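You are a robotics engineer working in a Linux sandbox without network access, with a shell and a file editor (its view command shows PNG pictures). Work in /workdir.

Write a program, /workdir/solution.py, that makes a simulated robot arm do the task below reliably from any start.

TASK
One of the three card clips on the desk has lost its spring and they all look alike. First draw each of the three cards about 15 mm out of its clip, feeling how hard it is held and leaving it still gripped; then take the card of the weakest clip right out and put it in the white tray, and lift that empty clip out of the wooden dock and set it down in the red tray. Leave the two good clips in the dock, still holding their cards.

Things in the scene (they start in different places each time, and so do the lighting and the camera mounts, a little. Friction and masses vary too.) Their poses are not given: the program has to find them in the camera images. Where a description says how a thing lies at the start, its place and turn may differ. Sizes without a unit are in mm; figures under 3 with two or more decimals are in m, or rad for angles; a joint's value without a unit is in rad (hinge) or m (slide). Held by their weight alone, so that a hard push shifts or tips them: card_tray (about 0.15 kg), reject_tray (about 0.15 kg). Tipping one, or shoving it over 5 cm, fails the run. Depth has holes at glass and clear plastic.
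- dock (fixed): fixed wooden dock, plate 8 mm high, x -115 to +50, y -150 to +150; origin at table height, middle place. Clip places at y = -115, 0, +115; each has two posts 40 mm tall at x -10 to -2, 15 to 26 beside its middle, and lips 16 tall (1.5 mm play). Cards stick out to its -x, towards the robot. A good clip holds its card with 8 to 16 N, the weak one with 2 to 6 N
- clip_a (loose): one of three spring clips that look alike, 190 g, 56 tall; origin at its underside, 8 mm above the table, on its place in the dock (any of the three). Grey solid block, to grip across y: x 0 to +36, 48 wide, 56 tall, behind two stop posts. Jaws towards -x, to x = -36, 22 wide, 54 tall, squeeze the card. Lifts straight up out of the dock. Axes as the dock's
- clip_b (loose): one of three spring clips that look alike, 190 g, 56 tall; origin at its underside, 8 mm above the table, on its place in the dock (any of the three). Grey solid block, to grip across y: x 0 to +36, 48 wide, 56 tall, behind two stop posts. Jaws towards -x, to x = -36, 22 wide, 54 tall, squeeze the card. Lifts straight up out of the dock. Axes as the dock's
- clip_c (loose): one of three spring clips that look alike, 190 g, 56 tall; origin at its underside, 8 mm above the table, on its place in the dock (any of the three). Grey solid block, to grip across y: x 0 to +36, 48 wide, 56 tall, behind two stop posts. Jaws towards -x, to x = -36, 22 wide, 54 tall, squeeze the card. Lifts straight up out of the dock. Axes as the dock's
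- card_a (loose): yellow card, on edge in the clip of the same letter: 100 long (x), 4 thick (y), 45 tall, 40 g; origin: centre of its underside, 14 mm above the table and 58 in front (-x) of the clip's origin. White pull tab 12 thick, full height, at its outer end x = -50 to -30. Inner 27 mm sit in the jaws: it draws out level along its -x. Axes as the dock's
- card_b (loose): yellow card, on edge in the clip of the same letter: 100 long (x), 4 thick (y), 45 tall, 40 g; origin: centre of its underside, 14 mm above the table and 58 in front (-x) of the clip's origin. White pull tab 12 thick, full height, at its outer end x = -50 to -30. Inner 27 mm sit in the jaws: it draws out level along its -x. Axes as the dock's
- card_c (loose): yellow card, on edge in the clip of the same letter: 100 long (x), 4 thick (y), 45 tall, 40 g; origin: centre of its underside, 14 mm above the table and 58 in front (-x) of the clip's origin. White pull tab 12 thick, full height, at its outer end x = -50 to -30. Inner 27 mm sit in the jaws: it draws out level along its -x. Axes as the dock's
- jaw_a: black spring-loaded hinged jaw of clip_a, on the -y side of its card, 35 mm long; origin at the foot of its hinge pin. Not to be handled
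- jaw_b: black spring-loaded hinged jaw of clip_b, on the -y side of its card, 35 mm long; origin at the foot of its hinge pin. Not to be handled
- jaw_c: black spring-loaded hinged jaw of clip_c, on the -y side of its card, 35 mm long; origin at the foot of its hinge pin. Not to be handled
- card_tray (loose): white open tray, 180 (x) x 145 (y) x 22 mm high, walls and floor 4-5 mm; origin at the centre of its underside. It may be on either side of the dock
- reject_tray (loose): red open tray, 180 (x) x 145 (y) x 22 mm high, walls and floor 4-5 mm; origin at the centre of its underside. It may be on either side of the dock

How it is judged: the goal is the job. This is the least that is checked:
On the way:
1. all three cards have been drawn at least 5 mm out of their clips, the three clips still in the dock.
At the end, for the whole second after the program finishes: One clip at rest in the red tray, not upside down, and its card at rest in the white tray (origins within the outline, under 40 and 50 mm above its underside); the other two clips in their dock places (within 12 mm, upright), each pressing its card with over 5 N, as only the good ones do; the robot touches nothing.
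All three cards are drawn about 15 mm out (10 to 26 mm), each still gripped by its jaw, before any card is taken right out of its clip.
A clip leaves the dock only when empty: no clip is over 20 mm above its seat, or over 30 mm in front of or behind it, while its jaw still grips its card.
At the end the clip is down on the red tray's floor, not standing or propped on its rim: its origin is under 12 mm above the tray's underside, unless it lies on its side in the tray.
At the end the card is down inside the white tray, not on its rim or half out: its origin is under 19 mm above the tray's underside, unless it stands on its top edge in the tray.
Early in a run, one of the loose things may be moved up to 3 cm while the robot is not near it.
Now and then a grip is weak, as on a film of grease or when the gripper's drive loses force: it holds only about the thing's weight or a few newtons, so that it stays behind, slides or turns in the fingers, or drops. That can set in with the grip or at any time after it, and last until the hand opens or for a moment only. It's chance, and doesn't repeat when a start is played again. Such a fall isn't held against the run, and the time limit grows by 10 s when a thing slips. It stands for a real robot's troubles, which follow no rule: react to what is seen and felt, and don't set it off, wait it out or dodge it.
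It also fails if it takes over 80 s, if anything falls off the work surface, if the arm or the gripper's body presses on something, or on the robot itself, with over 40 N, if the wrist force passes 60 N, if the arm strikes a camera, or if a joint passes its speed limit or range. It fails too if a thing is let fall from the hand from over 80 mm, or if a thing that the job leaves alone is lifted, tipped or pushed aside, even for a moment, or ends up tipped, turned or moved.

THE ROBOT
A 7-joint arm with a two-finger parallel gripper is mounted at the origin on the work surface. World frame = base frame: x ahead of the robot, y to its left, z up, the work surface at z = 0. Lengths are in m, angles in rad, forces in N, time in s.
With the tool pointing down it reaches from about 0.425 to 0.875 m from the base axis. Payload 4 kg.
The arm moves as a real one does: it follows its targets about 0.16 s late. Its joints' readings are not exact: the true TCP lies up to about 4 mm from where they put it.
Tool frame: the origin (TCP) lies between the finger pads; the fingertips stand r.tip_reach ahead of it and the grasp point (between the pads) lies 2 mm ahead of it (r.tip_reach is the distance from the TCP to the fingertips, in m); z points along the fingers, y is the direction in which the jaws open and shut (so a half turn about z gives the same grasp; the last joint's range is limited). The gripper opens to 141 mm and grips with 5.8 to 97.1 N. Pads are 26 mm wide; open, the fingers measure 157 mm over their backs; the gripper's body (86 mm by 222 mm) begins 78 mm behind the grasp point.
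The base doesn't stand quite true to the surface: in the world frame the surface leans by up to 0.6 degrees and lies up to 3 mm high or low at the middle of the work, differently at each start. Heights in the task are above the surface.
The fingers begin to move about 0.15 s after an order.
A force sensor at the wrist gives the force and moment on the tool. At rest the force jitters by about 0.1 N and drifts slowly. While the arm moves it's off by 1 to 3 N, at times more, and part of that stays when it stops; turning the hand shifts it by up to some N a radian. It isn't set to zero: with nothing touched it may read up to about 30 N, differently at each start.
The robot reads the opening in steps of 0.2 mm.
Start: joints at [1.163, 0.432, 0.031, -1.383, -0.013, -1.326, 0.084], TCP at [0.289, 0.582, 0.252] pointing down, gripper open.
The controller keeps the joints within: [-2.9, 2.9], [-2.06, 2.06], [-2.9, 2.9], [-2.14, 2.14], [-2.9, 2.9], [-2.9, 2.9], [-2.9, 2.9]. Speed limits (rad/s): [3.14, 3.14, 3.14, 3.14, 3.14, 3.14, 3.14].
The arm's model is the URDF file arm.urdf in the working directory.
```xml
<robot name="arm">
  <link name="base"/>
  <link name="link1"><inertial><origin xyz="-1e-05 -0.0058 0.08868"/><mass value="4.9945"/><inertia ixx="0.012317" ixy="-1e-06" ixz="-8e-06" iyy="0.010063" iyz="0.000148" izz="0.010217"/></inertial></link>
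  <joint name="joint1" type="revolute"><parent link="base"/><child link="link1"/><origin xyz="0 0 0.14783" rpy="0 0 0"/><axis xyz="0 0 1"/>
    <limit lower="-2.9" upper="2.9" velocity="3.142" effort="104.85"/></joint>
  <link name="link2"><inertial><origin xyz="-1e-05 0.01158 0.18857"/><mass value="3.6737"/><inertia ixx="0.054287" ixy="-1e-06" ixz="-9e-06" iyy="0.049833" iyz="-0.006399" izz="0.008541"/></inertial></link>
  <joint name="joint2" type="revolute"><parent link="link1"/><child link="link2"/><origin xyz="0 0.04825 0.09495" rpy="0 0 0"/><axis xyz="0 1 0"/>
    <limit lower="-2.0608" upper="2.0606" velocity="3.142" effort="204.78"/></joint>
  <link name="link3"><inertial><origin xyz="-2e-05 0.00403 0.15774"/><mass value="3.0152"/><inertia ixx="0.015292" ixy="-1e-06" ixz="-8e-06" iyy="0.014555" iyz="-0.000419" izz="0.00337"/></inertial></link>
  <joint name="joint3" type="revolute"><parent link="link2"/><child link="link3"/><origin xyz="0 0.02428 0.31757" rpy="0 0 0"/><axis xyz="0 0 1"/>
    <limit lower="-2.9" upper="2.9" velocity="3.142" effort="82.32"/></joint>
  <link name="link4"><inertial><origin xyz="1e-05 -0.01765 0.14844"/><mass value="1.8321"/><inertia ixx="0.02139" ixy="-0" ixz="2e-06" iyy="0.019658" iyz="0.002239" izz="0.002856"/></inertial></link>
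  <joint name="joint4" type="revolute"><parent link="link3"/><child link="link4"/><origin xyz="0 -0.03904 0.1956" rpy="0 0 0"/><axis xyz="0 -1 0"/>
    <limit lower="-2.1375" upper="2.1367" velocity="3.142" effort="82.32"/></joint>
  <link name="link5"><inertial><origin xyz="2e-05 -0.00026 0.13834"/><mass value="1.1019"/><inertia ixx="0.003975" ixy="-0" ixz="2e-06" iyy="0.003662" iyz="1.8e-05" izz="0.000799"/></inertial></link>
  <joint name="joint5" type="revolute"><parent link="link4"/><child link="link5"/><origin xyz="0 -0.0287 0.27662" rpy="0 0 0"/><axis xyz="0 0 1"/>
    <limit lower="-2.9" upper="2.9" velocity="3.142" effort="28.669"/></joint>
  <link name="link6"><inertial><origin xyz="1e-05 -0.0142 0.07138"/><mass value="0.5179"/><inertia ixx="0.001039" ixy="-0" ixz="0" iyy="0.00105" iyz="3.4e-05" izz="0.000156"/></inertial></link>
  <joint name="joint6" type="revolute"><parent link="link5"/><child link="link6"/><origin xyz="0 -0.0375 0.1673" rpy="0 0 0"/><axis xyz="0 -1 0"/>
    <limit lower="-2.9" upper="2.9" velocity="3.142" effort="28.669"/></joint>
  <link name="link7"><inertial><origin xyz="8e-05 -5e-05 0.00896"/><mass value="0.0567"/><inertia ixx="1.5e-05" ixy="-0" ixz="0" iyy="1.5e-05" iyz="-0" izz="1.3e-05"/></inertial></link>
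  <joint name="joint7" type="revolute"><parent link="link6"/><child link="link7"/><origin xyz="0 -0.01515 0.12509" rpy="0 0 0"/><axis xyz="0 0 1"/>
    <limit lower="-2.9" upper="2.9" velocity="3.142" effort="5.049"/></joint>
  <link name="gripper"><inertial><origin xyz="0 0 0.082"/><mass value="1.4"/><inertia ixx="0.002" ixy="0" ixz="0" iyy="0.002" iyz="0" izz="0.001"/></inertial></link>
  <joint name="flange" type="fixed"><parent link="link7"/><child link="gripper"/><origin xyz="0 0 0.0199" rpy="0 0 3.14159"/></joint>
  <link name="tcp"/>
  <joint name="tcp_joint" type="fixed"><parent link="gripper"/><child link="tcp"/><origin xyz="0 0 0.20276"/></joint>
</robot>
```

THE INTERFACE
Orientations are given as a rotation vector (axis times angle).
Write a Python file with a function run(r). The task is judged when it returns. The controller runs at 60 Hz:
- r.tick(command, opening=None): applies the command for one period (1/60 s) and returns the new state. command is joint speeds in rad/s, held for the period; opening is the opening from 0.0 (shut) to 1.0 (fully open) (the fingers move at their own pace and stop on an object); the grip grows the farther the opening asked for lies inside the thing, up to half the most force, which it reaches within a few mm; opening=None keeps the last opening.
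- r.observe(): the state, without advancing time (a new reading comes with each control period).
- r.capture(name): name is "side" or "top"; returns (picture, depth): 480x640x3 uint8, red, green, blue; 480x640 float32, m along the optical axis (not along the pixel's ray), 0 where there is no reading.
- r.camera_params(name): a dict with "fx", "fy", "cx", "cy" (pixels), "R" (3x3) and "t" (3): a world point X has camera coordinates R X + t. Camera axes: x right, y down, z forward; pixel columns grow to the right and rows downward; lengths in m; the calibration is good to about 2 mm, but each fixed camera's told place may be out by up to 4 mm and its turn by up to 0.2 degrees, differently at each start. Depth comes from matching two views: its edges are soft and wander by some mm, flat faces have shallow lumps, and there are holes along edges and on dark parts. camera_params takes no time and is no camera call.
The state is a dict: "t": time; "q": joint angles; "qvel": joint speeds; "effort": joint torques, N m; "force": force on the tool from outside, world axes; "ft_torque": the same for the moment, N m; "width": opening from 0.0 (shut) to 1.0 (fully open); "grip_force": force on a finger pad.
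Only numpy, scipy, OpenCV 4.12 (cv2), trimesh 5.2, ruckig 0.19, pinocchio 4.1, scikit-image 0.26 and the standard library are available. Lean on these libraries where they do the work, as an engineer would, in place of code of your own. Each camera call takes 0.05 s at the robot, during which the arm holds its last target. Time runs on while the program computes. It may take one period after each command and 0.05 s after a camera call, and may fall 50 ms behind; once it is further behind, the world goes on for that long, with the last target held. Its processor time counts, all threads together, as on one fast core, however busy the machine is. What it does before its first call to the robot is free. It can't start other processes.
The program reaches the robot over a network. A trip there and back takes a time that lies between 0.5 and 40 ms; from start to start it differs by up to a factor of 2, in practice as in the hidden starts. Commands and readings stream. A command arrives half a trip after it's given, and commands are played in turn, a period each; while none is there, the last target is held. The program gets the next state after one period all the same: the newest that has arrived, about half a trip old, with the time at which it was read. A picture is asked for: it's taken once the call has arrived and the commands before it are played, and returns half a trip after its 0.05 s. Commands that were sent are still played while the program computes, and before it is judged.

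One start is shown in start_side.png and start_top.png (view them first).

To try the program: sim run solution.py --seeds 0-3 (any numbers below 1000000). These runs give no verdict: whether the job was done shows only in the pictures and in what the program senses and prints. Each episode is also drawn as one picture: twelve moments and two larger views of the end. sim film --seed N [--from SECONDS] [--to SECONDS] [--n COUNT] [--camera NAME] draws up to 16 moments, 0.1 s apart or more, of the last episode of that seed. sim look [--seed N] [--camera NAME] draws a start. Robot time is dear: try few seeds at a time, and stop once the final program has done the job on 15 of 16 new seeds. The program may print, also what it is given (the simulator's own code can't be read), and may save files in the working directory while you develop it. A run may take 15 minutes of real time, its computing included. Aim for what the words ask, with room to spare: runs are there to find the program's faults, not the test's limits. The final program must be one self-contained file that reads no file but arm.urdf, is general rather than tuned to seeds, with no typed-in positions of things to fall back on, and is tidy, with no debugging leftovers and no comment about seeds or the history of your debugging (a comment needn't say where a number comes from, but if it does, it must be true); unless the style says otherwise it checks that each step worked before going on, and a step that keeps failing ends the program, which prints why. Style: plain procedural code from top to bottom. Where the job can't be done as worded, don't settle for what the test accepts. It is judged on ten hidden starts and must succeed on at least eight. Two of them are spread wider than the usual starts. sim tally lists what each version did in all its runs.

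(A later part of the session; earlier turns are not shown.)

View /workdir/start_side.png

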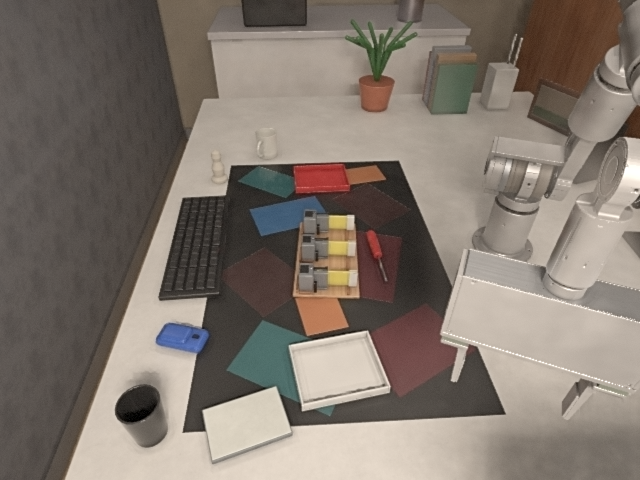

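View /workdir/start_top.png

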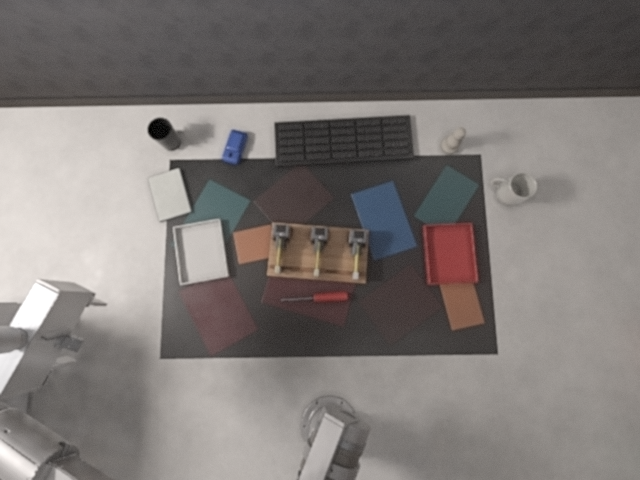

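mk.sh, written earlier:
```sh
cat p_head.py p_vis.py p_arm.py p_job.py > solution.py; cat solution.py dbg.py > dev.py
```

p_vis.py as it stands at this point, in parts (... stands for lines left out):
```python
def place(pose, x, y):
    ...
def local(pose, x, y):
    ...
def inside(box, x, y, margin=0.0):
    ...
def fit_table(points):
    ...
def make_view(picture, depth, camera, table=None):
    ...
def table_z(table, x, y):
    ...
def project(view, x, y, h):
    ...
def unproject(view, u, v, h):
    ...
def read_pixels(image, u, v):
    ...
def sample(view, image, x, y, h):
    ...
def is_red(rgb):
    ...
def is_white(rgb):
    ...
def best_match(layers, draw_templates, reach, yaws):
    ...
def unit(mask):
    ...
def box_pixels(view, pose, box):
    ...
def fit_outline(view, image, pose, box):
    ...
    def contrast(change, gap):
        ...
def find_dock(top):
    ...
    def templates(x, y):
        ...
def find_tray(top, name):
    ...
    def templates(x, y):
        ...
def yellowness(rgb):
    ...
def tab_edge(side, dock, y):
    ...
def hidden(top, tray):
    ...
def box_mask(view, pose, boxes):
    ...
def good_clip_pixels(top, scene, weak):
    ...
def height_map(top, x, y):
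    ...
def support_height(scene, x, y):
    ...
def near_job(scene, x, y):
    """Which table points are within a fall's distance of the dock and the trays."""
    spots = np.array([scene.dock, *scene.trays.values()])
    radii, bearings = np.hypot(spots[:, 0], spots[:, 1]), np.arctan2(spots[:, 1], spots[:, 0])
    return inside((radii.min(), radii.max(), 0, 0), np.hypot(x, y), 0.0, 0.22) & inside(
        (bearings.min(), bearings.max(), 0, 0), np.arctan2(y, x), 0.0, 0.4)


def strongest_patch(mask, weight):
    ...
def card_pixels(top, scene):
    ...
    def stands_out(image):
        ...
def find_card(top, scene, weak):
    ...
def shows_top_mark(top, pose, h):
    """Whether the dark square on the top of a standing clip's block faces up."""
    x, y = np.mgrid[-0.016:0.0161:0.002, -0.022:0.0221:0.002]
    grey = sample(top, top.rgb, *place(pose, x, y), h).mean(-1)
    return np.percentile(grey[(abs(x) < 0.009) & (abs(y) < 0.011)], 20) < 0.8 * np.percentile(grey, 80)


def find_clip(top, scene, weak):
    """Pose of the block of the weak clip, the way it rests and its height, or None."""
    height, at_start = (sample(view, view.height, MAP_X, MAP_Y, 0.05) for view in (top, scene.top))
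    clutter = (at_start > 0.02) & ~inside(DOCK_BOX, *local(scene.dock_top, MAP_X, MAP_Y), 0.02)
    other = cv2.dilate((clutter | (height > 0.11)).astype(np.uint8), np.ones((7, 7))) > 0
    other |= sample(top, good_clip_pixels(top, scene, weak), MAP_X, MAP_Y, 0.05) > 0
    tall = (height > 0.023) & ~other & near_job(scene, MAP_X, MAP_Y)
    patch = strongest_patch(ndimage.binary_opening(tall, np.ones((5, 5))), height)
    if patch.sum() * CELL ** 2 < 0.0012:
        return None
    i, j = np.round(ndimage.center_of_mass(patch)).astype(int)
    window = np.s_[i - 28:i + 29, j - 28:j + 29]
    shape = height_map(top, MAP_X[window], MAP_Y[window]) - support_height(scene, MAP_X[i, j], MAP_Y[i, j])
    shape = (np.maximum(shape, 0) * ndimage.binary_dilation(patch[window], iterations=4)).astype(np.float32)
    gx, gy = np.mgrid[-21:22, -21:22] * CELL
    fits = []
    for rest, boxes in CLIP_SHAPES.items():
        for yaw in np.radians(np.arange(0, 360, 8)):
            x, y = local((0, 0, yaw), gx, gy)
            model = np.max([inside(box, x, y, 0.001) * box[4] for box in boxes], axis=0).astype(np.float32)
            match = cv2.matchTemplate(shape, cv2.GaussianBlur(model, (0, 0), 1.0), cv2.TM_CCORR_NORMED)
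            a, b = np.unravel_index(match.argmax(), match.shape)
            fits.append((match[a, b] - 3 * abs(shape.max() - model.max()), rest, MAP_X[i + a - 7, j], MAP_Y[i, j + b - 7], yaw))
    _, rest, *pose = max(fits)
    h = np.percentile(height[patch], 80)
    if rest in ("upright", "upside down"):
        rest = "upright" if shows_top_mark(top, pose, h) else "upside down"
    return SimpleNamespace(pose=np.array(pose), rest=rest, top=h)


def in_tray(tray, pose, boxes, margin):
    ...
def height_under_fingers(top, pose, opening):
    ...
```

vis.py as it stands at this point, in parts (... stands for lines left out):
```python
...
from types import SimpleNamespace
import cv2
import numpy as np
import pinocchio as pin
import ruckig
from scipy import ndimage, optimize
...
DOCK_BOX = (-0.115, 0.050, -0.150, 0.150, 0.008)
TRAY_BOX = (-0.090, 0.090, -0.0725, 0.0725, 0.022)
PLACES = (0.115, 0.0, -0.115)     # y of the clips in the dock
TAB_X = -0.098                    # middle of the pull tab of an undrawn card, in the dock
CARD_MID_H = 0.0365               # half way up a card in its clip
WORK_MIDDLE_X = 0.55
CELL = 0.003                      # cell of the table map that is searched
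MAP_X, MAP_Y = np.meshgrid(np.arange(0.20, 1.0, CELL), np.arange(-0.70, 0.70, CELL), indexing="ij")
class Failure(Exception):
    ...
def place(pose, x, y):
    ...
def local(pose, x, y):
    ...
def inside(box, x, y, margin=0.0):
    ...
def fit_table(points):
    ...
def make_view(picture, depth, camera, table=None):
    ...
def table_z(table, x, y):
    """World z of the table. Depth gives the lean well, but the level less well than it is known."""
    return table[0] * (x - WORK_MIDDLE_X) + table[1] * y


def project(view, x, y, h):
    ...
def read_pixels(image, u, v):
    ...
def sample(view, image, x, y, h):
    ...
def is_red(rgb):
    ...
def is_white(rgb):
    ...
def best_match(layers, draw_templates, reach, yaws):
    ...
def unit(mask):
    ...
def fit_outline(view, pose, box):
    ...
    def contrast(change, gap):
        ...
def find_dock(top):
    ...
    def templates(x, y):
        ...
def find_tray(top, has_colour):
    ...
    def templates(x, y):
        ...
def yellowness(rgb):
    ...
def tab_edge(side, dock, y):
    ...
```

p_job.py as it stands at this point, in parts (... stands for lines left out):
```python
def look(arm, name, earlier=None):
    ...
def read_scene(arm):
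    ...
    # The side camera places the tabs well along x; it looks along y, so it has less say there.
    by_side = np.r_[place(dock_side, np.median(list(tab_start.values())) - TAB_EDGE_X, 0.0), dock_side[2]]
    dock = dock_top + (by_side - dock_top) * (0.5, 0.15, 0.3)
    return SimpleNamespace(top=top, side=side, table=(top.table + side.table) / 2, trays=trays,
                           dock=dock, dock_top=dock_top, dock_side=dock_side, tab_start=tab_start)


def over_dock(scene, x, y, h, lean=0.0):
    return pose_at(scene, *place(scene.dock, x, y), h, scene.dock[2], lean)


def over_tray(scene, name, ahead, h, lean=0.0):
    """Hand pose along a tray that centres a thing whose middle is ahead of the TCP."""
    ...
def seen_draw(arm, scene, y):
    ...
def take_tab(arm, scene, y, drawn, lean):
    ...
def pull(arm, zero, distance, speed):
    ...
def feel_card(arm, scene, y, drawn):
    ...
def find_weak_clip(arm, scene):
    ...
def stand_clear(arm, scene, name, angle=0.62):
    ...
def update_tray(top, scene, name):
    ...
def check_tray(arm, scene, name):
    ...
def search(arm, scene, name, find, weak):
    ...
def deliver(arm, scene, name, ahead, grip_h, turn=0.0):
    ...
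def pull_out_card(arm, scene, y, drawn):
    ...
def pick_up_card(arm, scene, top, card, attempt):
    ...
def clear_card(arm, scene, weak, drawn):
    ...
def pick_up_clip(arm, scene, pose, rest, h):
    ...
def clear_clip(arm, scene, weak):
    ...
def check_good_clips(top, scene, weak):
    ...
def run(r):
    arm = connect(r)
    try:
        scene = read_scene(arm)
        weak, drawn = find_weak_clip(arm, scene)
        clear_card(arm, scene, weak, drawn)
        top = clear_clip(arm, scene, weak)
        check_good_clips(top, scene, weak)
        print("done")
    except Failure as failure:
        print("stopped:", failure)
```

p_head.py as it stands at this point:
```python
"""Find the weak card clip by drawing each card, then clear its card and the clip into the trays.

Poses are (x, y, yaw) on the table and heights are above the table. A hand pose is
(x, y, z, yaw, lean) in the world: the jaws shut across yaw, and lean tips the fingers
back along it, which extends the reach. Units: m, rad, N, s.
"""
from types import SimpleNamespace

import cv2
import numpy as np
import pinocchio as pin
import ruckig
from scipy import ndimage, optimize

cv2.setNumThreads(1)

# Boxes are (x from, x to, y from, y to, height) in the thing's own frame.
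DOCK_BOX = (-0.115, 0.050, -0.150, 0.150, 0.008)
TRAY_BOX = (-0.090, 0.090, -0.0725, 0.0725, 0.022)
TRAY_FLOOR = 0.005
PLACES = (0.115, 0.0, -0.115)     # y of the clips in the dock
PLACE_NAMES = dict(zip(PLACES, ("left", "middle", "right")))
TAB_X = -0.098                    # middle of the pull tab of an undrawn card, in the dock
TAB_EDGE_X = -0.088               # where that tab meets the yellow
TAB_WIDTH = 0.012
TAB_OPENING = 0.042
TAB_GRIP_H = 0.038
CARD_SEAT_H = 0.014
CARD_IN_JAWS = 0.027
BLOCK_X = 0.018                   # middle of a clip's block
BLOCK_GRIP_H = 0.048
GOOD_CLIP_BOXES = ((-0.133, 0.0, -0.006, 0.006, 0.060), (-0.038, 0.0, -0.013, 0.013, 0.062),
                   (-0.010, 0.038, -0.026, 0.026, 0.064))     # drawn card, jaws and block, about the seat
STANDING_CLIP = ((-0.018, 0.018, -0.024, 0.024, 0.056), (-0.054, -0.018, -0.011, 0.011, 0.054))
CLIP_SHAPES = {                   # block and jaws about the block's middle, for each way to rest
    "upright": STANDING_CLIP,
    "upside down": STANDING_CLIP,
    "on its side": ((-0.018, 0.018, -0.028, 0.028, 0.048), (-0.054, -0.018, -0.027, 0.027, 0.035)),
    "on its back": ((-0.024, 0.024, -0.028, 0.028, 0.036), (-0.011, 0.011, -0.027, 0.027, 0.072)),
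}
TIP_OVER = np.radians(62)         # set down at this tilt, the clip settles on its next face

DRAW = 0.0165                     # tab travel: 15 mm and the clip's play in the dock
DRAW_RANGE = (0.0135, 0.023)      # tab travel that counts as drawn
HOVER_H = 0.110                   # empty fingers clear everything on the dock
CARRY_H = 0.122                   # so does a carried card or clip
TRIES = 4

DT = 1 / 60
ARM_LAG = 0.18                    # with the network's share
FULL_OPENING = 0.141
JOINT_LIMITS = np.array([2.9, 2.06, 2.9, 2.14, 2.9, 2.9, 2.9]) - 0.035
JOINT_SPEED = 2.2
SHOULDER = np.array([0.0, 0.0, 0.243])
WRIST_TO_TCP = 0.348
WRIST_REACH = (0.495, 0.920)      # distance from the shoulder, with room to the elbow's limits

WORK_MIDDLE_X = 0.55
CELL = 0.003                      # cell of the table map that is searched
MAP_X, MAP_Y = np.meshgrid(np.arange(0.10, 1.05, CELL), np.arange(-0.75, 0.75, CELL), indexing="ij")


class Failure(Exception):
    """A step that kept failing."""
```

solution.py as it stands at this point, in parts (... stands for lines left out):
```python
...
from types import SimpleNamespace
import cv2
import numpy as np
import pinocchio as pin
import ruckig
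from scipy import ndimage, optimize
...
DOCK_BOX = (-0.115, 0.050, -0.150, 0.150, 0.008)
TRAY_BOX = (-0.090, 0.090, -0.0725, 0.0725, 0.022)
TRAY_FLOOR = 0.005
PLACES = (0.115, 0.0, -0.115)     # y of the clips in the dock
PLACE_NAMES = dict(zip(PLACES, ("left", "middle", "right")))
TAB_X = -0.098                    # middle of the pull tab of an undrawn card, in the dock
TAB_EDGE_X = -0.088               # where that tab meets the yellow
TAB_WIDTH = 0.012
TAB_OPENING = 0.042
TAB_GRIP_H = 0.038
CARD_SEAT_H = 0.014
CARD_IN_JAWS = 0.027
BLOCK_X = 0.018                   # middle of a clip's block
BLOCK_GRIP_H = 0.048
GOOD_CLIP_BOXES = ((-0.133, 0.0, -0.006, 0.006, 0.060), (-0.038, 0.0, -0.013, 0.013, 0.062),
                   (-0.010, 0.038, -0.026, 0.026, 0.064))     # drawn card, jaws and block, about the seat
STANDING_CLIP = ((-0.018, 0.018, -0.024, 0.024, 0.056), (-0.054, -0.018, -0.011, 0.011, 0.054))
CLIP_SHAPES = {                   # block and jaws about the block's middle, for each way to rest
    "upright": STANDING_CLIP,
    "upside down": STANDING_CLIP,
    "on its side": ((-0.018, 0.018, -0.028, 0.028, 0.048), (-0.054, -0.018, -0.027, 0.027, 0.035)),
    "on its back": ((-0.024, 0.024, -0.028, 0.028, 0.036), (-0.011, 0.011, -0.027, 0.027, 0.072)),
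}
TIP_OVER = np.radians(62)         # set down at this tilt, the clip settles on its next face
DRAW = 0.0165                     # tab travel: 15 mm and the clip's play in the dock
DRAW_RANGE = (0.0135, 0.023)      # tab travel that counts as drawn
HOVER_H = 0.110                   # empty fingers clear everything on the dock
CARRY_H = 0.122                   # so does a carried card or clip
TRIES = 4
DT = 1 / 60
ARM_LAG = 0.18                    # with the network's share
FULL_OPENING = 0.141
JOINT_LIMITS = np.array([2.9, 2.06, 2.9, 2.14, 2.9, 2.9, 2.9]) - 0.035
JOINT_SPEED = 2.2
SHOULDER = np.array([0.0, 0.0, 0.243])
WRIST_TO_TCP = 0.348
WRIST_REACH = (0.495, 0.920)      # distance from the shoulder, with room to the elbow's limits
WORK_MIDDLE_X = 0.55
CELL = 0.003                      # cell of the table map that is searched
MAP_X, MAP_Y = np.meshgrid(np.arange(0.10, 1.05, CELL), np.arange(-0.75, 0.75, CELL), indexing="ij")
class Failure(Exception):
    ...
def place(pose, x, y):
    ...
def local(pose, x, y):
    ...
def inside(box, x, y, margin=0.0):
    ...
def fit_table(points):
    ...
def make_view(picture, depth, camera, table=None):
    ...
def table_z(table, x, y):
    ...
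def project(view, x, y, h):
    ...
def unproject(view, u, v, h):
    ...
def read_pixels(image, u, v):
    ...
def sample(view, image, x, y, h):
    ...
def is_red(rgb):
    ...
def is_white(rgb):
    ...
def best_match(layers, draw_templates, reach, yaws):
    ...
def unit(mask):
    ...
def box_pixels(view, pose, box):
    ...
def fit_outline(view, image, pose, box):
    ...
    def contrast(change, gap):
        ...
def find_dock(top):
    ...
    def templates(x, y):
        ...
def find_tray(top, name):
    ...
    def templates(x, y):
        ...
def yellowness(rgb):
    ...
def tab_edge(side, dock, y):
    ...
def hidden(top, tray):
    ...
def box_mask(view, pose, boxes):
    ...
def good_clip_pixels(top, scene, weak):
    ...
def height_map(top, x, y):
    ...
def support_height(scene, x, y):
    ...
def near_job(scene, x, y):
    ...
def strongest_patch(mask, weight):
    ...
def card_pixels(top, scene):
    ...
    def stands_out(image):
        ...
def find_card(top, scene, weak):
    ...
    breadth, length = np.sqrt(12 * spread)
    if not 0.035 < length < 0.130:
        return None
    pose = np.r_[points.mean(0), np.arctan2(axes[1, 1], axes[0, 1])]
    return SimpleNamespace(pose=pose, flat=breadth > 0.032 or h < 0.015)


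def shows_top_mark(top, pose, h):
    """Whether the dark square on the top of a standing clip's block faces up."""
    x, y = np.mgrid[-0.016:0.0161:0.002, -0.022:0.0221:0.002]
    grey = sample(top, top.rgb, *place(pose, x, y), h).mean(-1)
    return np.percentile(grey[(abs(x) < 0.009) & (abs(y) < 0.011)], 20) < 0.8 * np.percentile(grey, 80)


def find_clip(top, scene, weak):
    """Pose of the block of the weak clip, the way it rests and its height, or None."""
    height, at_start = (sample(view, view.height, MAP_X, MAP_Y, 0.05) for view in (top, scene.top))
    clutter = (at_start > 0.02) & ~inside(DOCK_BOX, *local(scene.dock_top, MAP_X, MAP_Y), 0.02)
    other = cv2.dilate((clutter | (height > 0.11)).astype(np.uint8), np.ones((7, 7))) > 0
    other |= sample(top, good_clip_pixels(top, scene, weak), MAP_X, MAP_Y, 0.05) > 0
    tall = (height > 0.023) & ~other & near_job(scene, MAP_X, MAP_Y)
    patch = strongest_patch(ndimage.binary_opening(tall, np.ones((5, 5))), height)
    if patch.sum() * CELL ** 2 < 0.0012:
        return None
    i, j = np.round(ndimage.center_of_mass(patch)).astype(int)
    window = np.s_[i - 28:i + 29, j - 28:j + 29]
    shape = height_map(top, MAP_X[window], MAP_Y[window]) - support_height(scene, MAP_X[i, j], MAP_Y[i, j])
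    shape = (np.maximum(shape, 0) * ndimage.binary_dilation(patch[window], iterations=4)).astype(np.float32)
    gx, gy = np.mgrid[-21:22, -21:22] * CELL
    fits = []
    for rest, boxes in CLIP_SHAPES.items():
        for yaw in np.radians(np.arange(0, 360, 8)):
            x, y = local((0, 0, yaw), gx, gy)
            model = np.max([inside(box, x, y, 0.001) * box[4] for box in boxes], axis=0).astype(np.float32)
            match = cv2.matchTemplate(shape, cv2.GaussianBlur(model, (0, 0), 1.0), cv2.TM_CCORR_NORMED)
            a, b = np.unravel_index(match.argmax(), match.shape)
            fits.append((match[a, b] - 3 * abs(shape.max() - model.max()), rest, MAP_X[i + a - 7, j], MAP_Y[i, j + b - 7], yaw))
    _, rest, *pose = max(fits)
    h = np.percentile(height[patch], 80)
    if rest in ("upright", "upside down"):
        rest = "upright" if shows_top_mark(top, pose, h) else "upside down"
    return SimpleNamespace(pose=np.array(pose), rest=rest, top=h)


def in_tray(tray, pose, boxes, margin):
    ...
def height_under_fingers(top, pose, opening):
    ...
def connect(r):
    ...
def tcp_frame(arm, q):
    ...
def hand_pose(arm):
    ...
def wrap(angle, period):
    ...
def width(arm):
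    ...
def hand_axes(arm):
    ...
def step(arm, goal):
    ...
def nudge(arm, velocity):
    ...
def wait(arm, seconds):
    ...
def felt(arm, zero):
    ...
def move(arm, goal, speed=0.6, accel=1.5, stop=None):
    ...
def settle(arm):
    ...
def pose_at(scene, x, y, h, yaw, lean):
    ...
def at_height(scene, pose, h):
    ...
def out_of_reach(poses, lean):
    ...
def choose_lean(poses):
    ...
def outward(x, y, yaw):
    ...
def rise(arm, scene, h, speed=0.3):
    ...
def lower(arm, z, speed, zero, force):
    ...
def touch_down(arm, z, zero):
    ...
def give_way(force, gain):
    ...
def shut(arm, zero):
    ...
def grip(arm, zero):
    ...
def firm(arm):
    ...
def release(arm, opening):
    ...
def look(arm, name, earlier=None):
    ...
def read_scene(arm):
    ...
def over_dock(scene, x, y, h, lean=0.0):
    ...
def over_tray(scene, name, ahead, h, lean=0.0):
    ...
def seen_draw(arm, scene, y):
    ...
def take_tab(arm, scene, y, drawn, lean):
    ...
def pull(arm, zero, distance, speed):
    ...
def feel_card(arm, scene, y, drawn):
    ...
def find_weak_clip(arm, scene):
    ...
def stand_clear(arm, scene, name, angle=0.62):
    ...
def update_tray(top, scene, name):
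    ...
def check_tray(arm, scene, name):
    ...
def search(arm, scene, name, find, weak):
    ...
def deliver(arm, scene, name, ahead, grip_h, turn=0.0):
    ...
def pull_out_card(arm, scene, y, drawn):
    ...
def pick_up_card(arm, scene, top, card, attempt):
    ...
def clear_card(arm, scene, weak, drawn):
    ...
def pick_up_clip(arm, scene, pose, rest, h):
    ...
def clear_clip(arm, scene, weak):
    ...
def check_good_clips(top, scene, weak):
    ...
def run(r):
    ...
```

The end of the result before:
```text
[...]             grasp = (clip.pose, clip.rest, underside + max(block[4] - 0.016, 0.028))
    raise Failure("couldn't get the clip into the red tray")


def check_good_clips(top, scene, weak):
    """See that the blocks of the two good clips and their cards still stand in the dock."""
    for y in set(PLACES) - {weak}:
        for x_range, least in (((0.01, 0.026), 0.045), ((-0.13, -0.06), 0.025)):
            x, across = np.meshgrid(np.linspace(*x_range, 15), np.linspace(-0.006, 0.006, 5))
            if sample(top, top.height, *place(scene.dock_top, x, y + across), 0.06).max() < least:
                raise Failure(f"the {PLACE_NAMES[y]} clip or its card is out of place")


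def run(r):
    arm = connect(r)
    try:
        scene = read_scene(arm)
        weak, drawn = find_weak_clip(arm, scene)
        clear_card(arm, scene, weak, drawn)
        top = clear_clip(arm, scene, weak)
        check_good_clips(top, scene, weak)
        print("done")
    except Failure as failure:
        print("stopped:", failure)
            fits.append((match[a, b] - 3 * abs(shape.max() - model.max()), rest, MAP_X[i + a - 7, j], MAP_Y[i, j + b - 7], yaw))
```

```bash
cd /workdir; python - <<'E'
s=open('p_vis.py').read()
s=s.replace('''            fits.append((match[a, b] - 3 * abs(shape.max() - model.max()), rest, MAP_X[i + a - 7, j], MAP_Y[i, j + b - 7], yaw))''','''            score = match[a, b] - 3 * abs(shape.max() - model.max())
            fits.append((score, rest, MAP_X[i + a - 7, j], MAP_Y[i, j + b - 7], yaw))''').replace("20) < 0.8 *","20) < 0.85 *")
s=s.replace('''    return inside((radii.min(), radii.max(), 0, 0), np.hypot(x, y), 0.0, 0.22) & inside(
        (bearings.min(), bearings.max(), 0, 0), np.arctan2(y, x), 0.0, 0.4)''','''    sector = (radii.min() - 0.22, radii.max() + 0.22, bearings.min() - 0.4, bearings.max() + 0.4)
    return inside(sector, np.hypot(x, y), np.arctan2(y, x))''')
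s=s.replace("Depth gives the lean well, but the level less well than it is known.","Only its slope comes from depth, whose scale is too unsure for the level.")
open('p_vis.py','w').write(s)
s=open('p_job.py').read()
s=s.replace('''def over_dock(''','''def first_look(arm):
    """Read the scene, once more with the hand raised out of the way if need be."""
    try:
        return read_scene(arm)
    except Failure as failure:
        print(f"{failure}: looking again")
    move(arm, arm.goal + (-0.10, 0.03, 0.12, 0.0, 0.0))
    wait(arm, 0.2)
    return read_scene(arm)


def over_dock(''').replace("scene = read_scene(arm)","scene = first_look(arm)")
open('p_job.py','w').write(s)
s=open('p_head.py').read()
s=s.replace("# with the network's share","# the arm's 0.16 s plus the network's delay")
open('p_head.py','w').write(s)
E
sh mk.sh; sim run dev.py --seeds 19,21,37,39 | tee o.log; python - <<'E'
from solution import *; import pickle,re
t=open('o.log').read()
for w,f in re.findall(r'the (\w+) clip is the weak.*?(data/r_\d+.pkl)',t,re.S):
    dock,L,V,sc=pickle.load(open(f,'rb')); v=V[-1][2]; v.rgb=v.rgb.astype(np.float32); w={n:y for y,n in PLACE_NAMES.items()}[w]
    c=find_clip(v,sc,w); x, y = np.mgrid[-0.016:0.0161:0.002, -0.022:0.0221:0.002]
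    grey = sample(v, v.rgb, *place(c.pose, x, y), c.top).mean(-1)
    q=np.array([l['q'] for l in L])
    print(np.percentile(grey[(abs(x) < 0.009) & (abs(y) < 0.011)], 20)/np.percentile(grey, 80), q[:,3].min(), local(sc.dock_top,*dock[:2]))
E
```

```text
seed 19: ran (53.87 s, 1.13 s of it while the program computed)
  peaks (forces smoothed over 0.04 s; joint_speed as a share of its limit): {'wrist_N': 8.96, 'joint_speed': 0.4}
  printed:
    right card: drawn 17.5 mm, pull 5.6 N
    middle card: drawn 16.5 mm, pull 6.3 N
    left card: the grip didn't hold, drawn 4.0 mm so far
    left card: drawn 17.0 mm, pull 0.7 N
    the left clip is the weak one
    the card is in the white tray
    the clip is in the red tray, upright
    done
    data/r_1799219058447.pkl
seed 21: ran (51.63 s, 1.16 s of it while the program computed)
  peaks (forces smoothed over 0.04 s; joint_speed as a share of its limit): {'wrist_N': 11.59, 'joint_speed': 0.38}
  printed:
    right card: drawn 16.0 mm, pull 8.5 N
    middle card: drawn 16.5 mm, pull 0.9 N
    left card: drawn 17.0 mm, pull 6.5 N
    the middle clip is the weak one
    the card is in the white tray
    the clip is in the red tray, upright
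    done
    data/r_1799219052836.pkl
seed 37: ran (50.27 s, 1.16 s of it while the program computed)
  peaks (forces smoothed over 0.04 s; joint_speed as a share of its limit): {'wrist_N': 11.36, 'joint_speed': 0.44}
  printed:
    left card: drawn 15.5 mm, pull 6.5 N
    middle card: drawn 15.5 mm, pull 6.6 N
    right card: drawn 15.0 mm, pull 1.0 N
    the right clip is the weak one
    the card is in the white tray
    the clip is in the red tray, upright
    done
    data/r_1799219049967.pkl
seed 39: stopped at 80.00 s: out of time (80.0 s, 1.23 s of it while the program computed)
  peaks (forces smoothed over 0.04 s; joint_speed as a share of its limit): {'wrist_N': 7.09, 'joint_speed': 0.6}
  printed:
    right card: drawn 16.0 mm, pull 5.2 N
    middle card: drawn 16.5 mm, pull 4.9 N
    left card: drawn 17.0 mm, pull 0.4 N
    the left clip is the weak one
    weak grip: gripping afresh
    the card is in the white tray
    the clip lies loose, upside down: picking it up
    the clip lies loose, on its back: picking it up
    data/r_1799219079743.pkl
seed 19 drawn, picture: /workdir/pics/film_78_19.png
seed 21 drawn, picture: /workdir/pics/film_78_21.png
seed 37 drawn, picture: /workdir/pics/film_78_37.png
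seed 39 drawn, picture: /workdir/pics/film_78_39.png
4 run
0.71875924 -2.0687794974256657 (np.float64(0.0011213655034034925), np.float64(-0.0039817572450754745))
0.7734273 -1.9625282191674203 (np.float64(-0.003484586460974433), np.float64(-0.004632424036029415))
0.62663835 -2.0609270829348048 (np.float64(-8.804855020381786e-05), np.float64(0.000689582349985054))
0.7328097 -2.105924453963359 (np.float64(0.0005260580831783948), np.float64(0.0004751508549295006))
```

```bash
cd /workdir; cat > t9.py <<'E'
from solution import *; import pickle
out=[]
for f,w in (('9079743',.115),('9052836',0),('9058447',.115),('9049967',-.115),('8163528',0),('8879721',.115)):
    dock,L,V,sc=pickle.load(open('data/r_179921%s.pkl'%f,'rb')); T=np.array([l['t'] for l in L])
    for n,t,v in V:
        st=L[min(np.searchsorted(T,t),len(L)-1)]['stack']
        if n!='top' or 'clear_clip' not in st: continue
        v.rgb=v.rgb.astype(np.float32); c=find_clip(v,sc,w)
        if c.rest[0]!='u': continue
        x,y=np.mgrid[.05:-.07:-.0006,.05:-.05:-.0006]; im=sample(v,v.rgb,*place(c.pose,x,y),c.top).astype(np.uint8)[...,::-1].copy(); cv2.circle(im,(83,83),2,(0,255,0)); out.append(im)
        x, y = np.mgrid[-0.016:0.0161:0.002, -0.022:0.0221:0.002]
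        g = sample(v, v.rgb, *place(c.pose, x, y), c.top).mean(-1); m=(abs(x) < 0.009) & (abs(y) < 0.011)
        print(f,t,c.rest,np.percentile(g[m],[5,20,50,80,95]).round(),np.percentile(g,[20,50,80,90]).round())
cv2.imwrite('z.png',cv2.resize(np.hstack(out),None,fx=1.4,fy=1.4))
E
python t9.py
```

View /workdir/z.png

```text
9079743 50.0083 upside down [126. 133. 138. 154. 209.] [122. 137. 150. 161.]
9052836 49.9417 upright [111. 114. 117. 119. 128.] [117. 134. 148. 157.]
9058447 52.2 upright [ 93.  96. 100. 106. 128.] [ 97. 116. 134. 147.]
9049967 48.5667 upright [75. 77. 79. 81. 88.] [ 80.  99. 123. 127.]
8163528 58.1 upside down [79. 80. 81. 83. 84.] [79. 82. 83. 84.]
8163528 70.9 upside down [90. 91. 92. 93. 94.] [90. 92. 93. 94.]
8879721 45.8583 upside down [131. 132. 133. 135. 136.] [124. 132. 134. 135.]
```

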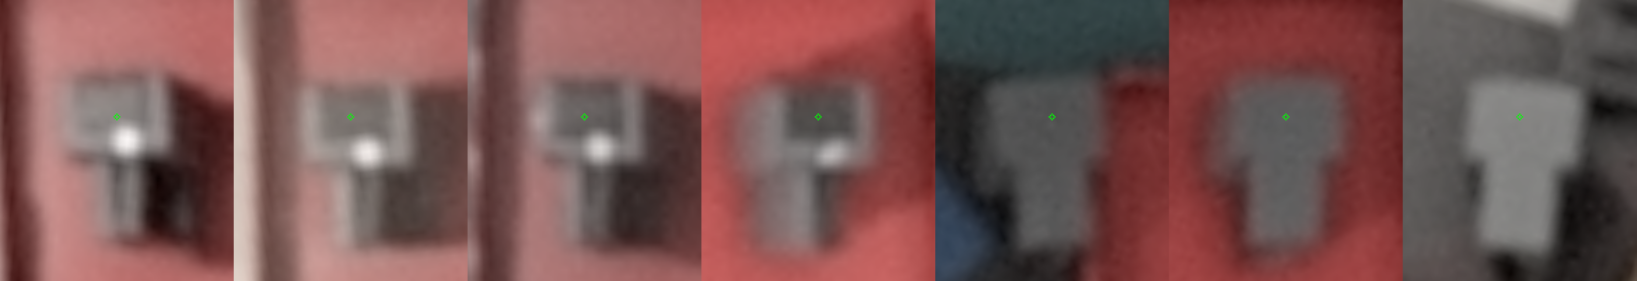

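```bash
cd /workdir; python - <<'E'
s=open('p_vis.py').read()
a=s.index('def shows_top_mark'); b=s.index('def find_clip')
s=s[:a]+'''def shows_top_face(top, pose, h):
    """Whether a standing clip shows its top, with a dark square and a bright pin, or its plain underside."""
    x, y = np.mgrid[-0.018:0.0141:0.002, -0.020:0.0201:0.002]
    grey = sample(top, top.rgb, *place(pose, x, y), h).mean(-1)
    return np.percentile(grey[(abs(x) < 0.009) & (abs(y) < 0.011)], 20) < 0.86 * np.percentile(grey, 98)


'''+s[b:].replace('shows_top_mark','shows_top_face')
open('p_vis.py','w').write(s)
E
sh mk.sh; sed -i 's/x, y = np.mgrid\[-0.016:0.0161:0.002, -0.022:0.0221:0.002\]/x, y = np.mgrid[-0.018:0.0141:0.002, -0.020:0.0201:0.002]/; s/np.percentile(g\[m\],\[5.*$/np.percentile(g[m],20)\/np.percentile(g,98))/' t9.py; python t9.py; sim run solution.py --seeds 100-107
```

```text
9079743 50.0083 upright 0.58258456
9052836 49.9417 upright 0.5276818
9058447 52.2 upright 0.50647604
9049967 48.5667 upright 0.4575332
8163528 58.1 upside down 0.9299825
8163528 70.9 upside down 0.9488691
8879721 45.8583 upside down 0.9608258
seed 100: ran (49.56 s, 1.09 s of it while the program computed)
  peaks (forces smoothed over 0.04 s; joint_speed as a share of its limit): {'wrist_N': 11.41, 'joint_speed': 0.47}
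  printed:
    left card: drawn 15.5 mm, pull 5.4 N
    middle card: drawn 17.0 mm, pull 5.3 N
    right card: drawn 17.5 mm, pull 0.4 N
    the right clip is the weak one
    the card is in the white tray
    the clip is in the red tray, upright
    done
seed 101: ran (49.79 s, 1.06 s of it while the program computed)
  peaks (forces smoothed over 0.04 s; joint_speed as a share of its limit): {'wrist_N': 7.19, 'joint_speed': 0.4}
  printed:
    left card: drawn 16.5 mm, pull 5.6 N
    middle card: drawn 17.0 mm, pull 0.9 N
    right card: drawn 16.5 mm, pull 5.5 N
    the middle clip is the weak one
    the card is in the white tray
    the clip is in the red tray, upright
    done
seed 102: ran (55.08 s, 1.06 s of it while the program computed)
  peaks (forces smoothed over 0.04 s; joint_speed as a share of its limit): {'wrist_N': 10.56, 'joint_speed': 0.47}
  printed:
    right card: drawn 16.0 mm, pull 8.2 N
    middle card: the grip didn't hold, drawn 1.0 mm so far
    middle card: drawn 16.0 mm, pull 6.4 N
    left card: drawn 16.0 mm, pull 0.8 N
    the left clip is the weak one
    the card is in the white tray
    the clip is in the red tray, upright
    done
seed 103: ran (55.26 s, 1.06 s of it while the program computed)
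  peaks (forces smoothed over 0.04 s; joint_speed as a share of its limit): {'wrist_N': 11.39, 'joint_speed': 0.41}
  printed:
    left card: the grip didn't hold, drawn 6.0 mm so far
    left card: drawn 15.0 mm, pull 8.8 N
    middle card: drawn 16.0 mm, pull 0.8 N
    right card: drawn 16.0 mm, pull 6.2 N
    the middle clip is the weak one
    the card is in the white tray
    the clip is in the red tray, upright
    done
seed 104: ran (49.37 s, 1.02 s of it while the program computed)
  peaks (forces smoothed over 0.04 s; joint_speed as a share of its limit): {'wrist_N': 6.42, 'joint_speed': 0.37}
  printed:
    right card: drawn 16.0 mm, pull 5.7 N
    middle card: drawn 17.0 mm, pull 5.6 N
    left card: drawn 16.0 mm, pull 0.9 N
    the left clip is the weak one
    the card is in the white tray
    the clip is in the red tray, upright
    done
seed 105: ran (49.52 s, 1.05 s of it while the program computed)
  peaks (forces smoothed over 0.04 s; joint_speed as a share of its limit): {'wrist_N': 8.8, 'joint_speed': 0.4}
  printed:
    left card: drawn 14.0 mm, pull 7.0 N
    middle card: drawn 17.5 mm, pull 5.9 N
    right card: drawn 16.0 mm, pull 1.0 N
    the right clip is the weak one
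    the card is in the white tray
    the clip is in the red tray, upright
    done
seed 106: ran (53.4 s, 1.02 s of it while the program computed)
  peaks (forces smoothed over 0.04 s; joint_speed as a share of its limit): {'wrist_N': 10.09, 'joint_speed': 0.42}
  printed:
    left card: drawn 16.5 mm, pull 0.7 N
    middle card: drawn 16.5 mm, pull 5.8 N
    right card: drawn 16.5 mm, pull 6.4 N
    the left clip is the weak one
    weak grip: gripping afresh
    weak grip: gripping afresh
    the card is in the white tray
    the clip is in the red tray, upright
    done
seed 107: ran (50.83 s, 1.03 s of it while the program computed)
  peaks (forces smoothed over 0.04 s; joint_speed as a share of its limit): {'wrist_N': 11.33, 'joint_speed': 0.45}
  printed:
    left card: drawn 15.5 mm, pull 5.5 N
    middle card: drawn 16.5 mm, pull 0.8 N
    right card: drawn 16.0 mm, pull 5.6 N
    the middle clip is the weak one
    the card is in the white tray
    weak grip: gripping afresh
    the clip is in the red tray, upright
    done
seed 100 drawn, picture: /workdir/pics/film_86_100.png
seed 101 drawn, picture: /workdir/pics/film_86_101.png
seed 102 drawn, picture: /workdir/pics/film_86_102.png
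seed 103 drawn, picture: /workdir/pics/film_86_103.png
seed 104 drawn, picture: /workdir/pics/film_86_104.png
seed 105 drawn, picture: /workdir/pics/film_86_105.png
seed 106 drawn, picture: /workdir/pics/film_86_106.png
seed 107 drawn, picture: /workdir/pics/film_86_107.png
8 run
```

```bash
cd /workdir; sim run solution.py --seeds 108-115 | grep -v drawn,; python - <<'E'
import cv2,glob,numpy as np
ims=[]
for s in range(100,116):
    im=cv2.imread(glob.glob('pics/film_*_%d.png'%s)[0]); a=im[790:1010,130:490].copy(); b=im[800:1080,760:1060]
    cv2.putText(a,str(s),(2,215),0,.6,(0,255,255),2); ims.append(np.hstack([a,cv2.resize(b,(236,220))]))
ims+=[ims[0]*0]*2
cv2.imwrite('z.png',np.vstack([np.hstack(ims[i:i+3]) for i in range(0,18,3)]))
E
sim tally
```

View /workdir/z.png

```text
seed 108: ran (50.14 s, 1.07 s of it while the program computed)
  peaks (forces smoothed over 0.04 s; joint_speed as a share of its limit): {'wrist_N': 7.58, 'joint_speed': 0.43}
  printed:
    right card: drawn 16.5 mm, pull 5.1 N
    middle card: drawn 16.0 mm, pull 0.5 N
    left card: drawn 17.0 mm, pull 5.5 N
    the middle clip is the weak one
    the card is in the white tray
    the clip is in the red tray, upright
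    done
seed 109: ran (50.5 s, 1.03 s of it while the program computed)
  peaks (forces smoothed over 0.04 s; joint_speed as a share of its limit): {'wrist_N': 7.99, 'joint_speed': 0.38}
  printed:
    right card: drawn 15.0 mm, pull 5.8 N
    middle card: drawn 16.5 mm, pull 0.7 N
    left card: drawn 16.0 mm, pull 6.7 N
    the middle clip is the weak one
    the card is in the white tray
    the clip is in the red tray, upright
    done
seed 110: ran (63.49 s, 1.04 s of it while the program computed)
  peaks (forces smoothed over 0.04 s; joint_speed as a share of its limit): {'wrist_N': 7.7, 'joint_speed': 0.39}
  printed:
    left card: drawn 16.0 mm, pull 1.0 N
    middle card: the grip didn't hold, drawn 1.5 mm so far
    middle card: drawn 16.5 mm, pull 5.8 N
    right card: the grip didn't hold, drawn 1.5 mm so far
    right card: the grip didn't hold, drawn 1.5 mm so far
    right card: drawn 16.0 mm, pull 6.0 N
    the left clip is the weak one
    the card is in the white tray
    the clip is in the red tray, upright
    done
seed 111: ran (58.03 s, 1.03 s of it while the program computed)
  peaks (forces smoothed over 0.04 s; joint_speed as a share of its limit): {'wrist_N': 7.64, 'joint_speed': 0.41}
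  printed:
    right card: the grip didn't hold, drawn -0.5 mm so far
    weak grip: gripping afresh
    weak grip: gripping afresh
    right card: drawn 15.5 mm, pull 6.3 N
    middle card: drawn 16.0 mm, pull 0.4 N
    left card: drawn 17.0 mm, pull 6.0 N
    the middle clip is the weak one
    the card is in the white tray
    the clip is in the red tray, upright
    done
seed 112: ran (49.95 s, 1.01 s of it while the program computed)
  peaks (forces smoothed over 0.04 s; joint_speed as a share of its limit): {'wrist_N': 7.49, 'joint_speed': 0.41}
  printed:
    left card: drawn 16.5 mm, pull 1.0 N
    middle card: drawn 16.0 mm, pull 6.2 N
    right card: drawn 16.0 mm, pull 6.4 N
    the left clip is the weak one
    the card is in the white tray
    the clip is in the red tray, upright
    done
seed 113: ran (49.31 s, 1.03 s of it while the program computed)
  peaks (forces smoothed over 0.04 s; joint_speed as a share of its limit): {'wrist_N': 8.13, 'joint_speed': 0.36}
  printed:
    left card: drawn 16.0 mm, pull 6.7 N
    middle card: drawn 17.0 mm, pull 6.6 N
    right card: drawn 16.5 mm, pull 0.9 N
    the right clip is the weak one
    the card is in the white tray
    the clip is in the red tray, upright
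    done
seed 114: ran (60.78 s, 1.03 s of it while the program computed)
  peaks (forces smoothed over 0.04 s; joint_speed as a share of its limit): {'wrist_N': 8.87, 'joint_speed': 0.45}
  printed:
    left card: the grip didn't hold, drawn 1.0 mm so far
    left card: the grip didn't hold, drawn 0.0 mm so far
    left card: drawn 16.0 mm, pull 5.9 N
    middle card: drawn 16.0 mm, pull 6.3 N
    right card: drawn 15.5 mm, pull 0.8 N
    the right clip is the weak one
    the card is in the white tray
    the clip is in the red tray, upright
    done
seed 115: ran (51.76 s, 1.05 s of it while the program computed)
  peaks (forces smoothed over 0.04 s; joint_speed as a share of its limit): {'wrist_N': 10.1, 'joint_speed': 0.39}
  printed:
    right card: drawn 16.0 mm, pull 5.9 N
    middle card: drawn 16.5 mm, pull 0.5 N
    left card: drawn 16.0 mm, pull 5.5 N
    the middle clip is the weak one
    weak grip: gripping afresh
    the card is in the white tray
    the clip is in the red tray, upright
    done
8 run
version 1, cap.py: 8 runs, on seeds 0-7; peak wrist force 1 N, highest fall 0 mm, largest shift of a thing to be left alone 0 mm
version 2, x1.py: 2 runs, on seeds 0-1; peak wrist force 14 N, highest fall 0 mm, largest shift of a thing to be left alone 0 mm
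version 3, dev.py: 4 runs, on seeds 0-3; peak wrist force 14 N, highest fall 0 mm, largest shift of a thing to be left alone 0 mm
version 4, dev.py: 4 runs, on seeds 3-6; peak wrist force 27 N, highest fall 19 mm, largest shift of a thing to be left alone 0 mm
version 5, drop.py: 4 runs, on seeds 7-10; peak wrist force 22 N, highest fall 71 mm, largest shift of a thing to be left alone 0 mm
version 6, dev.py: 4 runs, on seeds 11-14; peak wrist force 12 N, highest fall 0 mm, largest shift of a thing to be left alone 0 mm
version 7, drop.py: 4 runs, on seeds 15-18; peak wrist force 36 N, highest fall 75 mm, largest shift of a thing to be left alone 0 mm
version 8, cap.py: 40 runs, on seeds 13-52; peak wrist force 1 N, highest fall 0 mm, largest shift of a thing to be left alone 0 mm
version 9, drop.py: 4 runs, on seeds 15-18; peak wrist force 13 N, highest fall 21 mm, largest shift of a thing to be left alone 0 mm
version 10, dev.py: 4 runs, on seeds 19,21,37,39; peak wrist force 12 N, highest fall 3 mm, largest shift of a thing to be left alone 0 mm
version 11, solution.py as it stands: 16 runs, on seeds 100-115; peak wrist force 11 N, highest fall 0 mm, largest shift of a thing to be left alone 0 mm
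```

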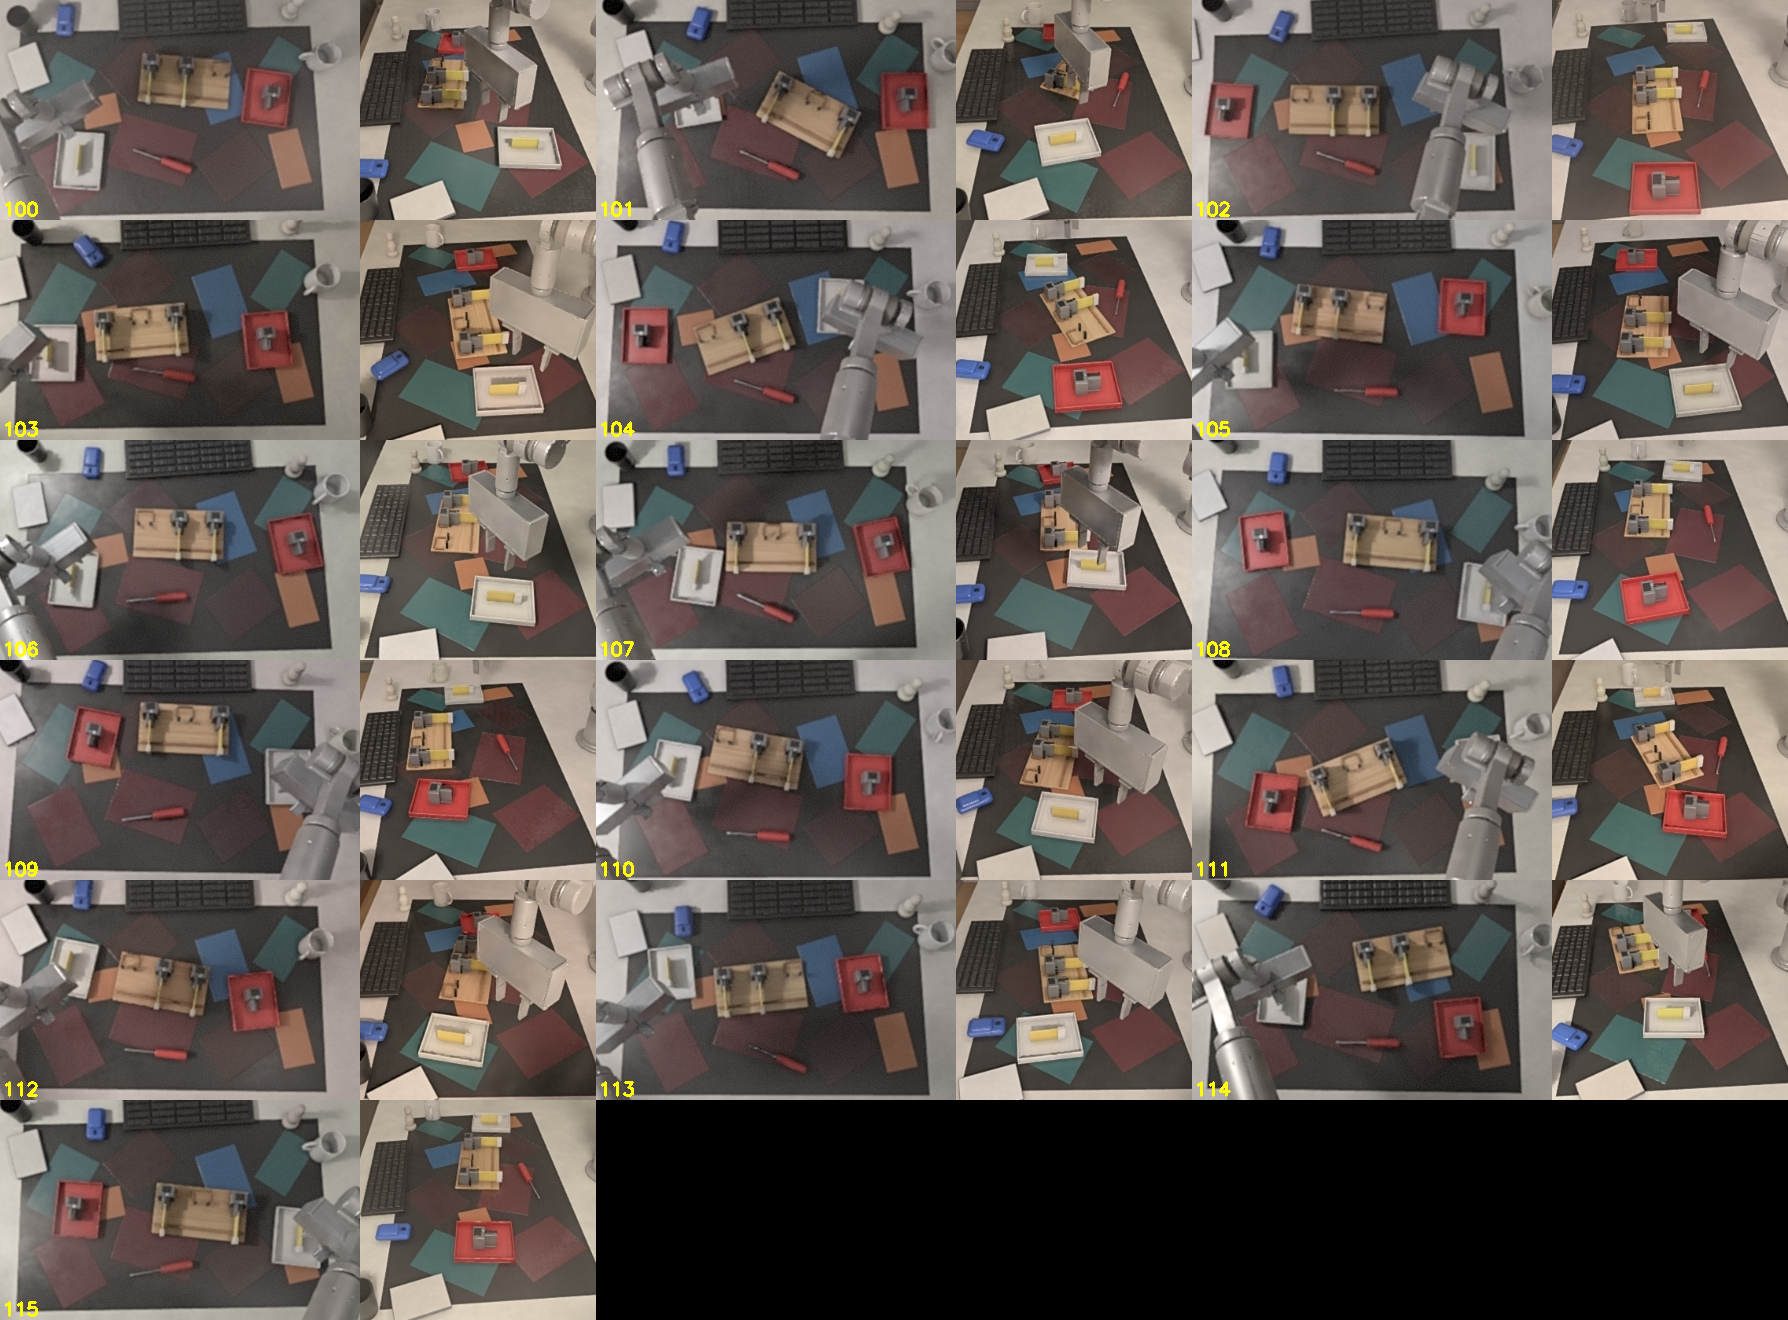

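```bash
cd /workdir; grep -niE 'debug|seed|pickle|open\(' solution.py; awk 'length>120' solution.py; wc -l solution.py; mkdir -p dev; mv p_*.py t?.py v.py vis.py e1.py x1.py cap.py dbg.py dev.py drop.py hook.py ev.py pl.py plot.py tv.py mk.sh *.log z*.png pl?.png tops.png sides.png data dev/; ls
```

```text
887 solution.py
arm.urdf
dev
pics
solution.py
start_side.png
start_top.png
mv: cannot stat 'tv.py': No such file or directory
```

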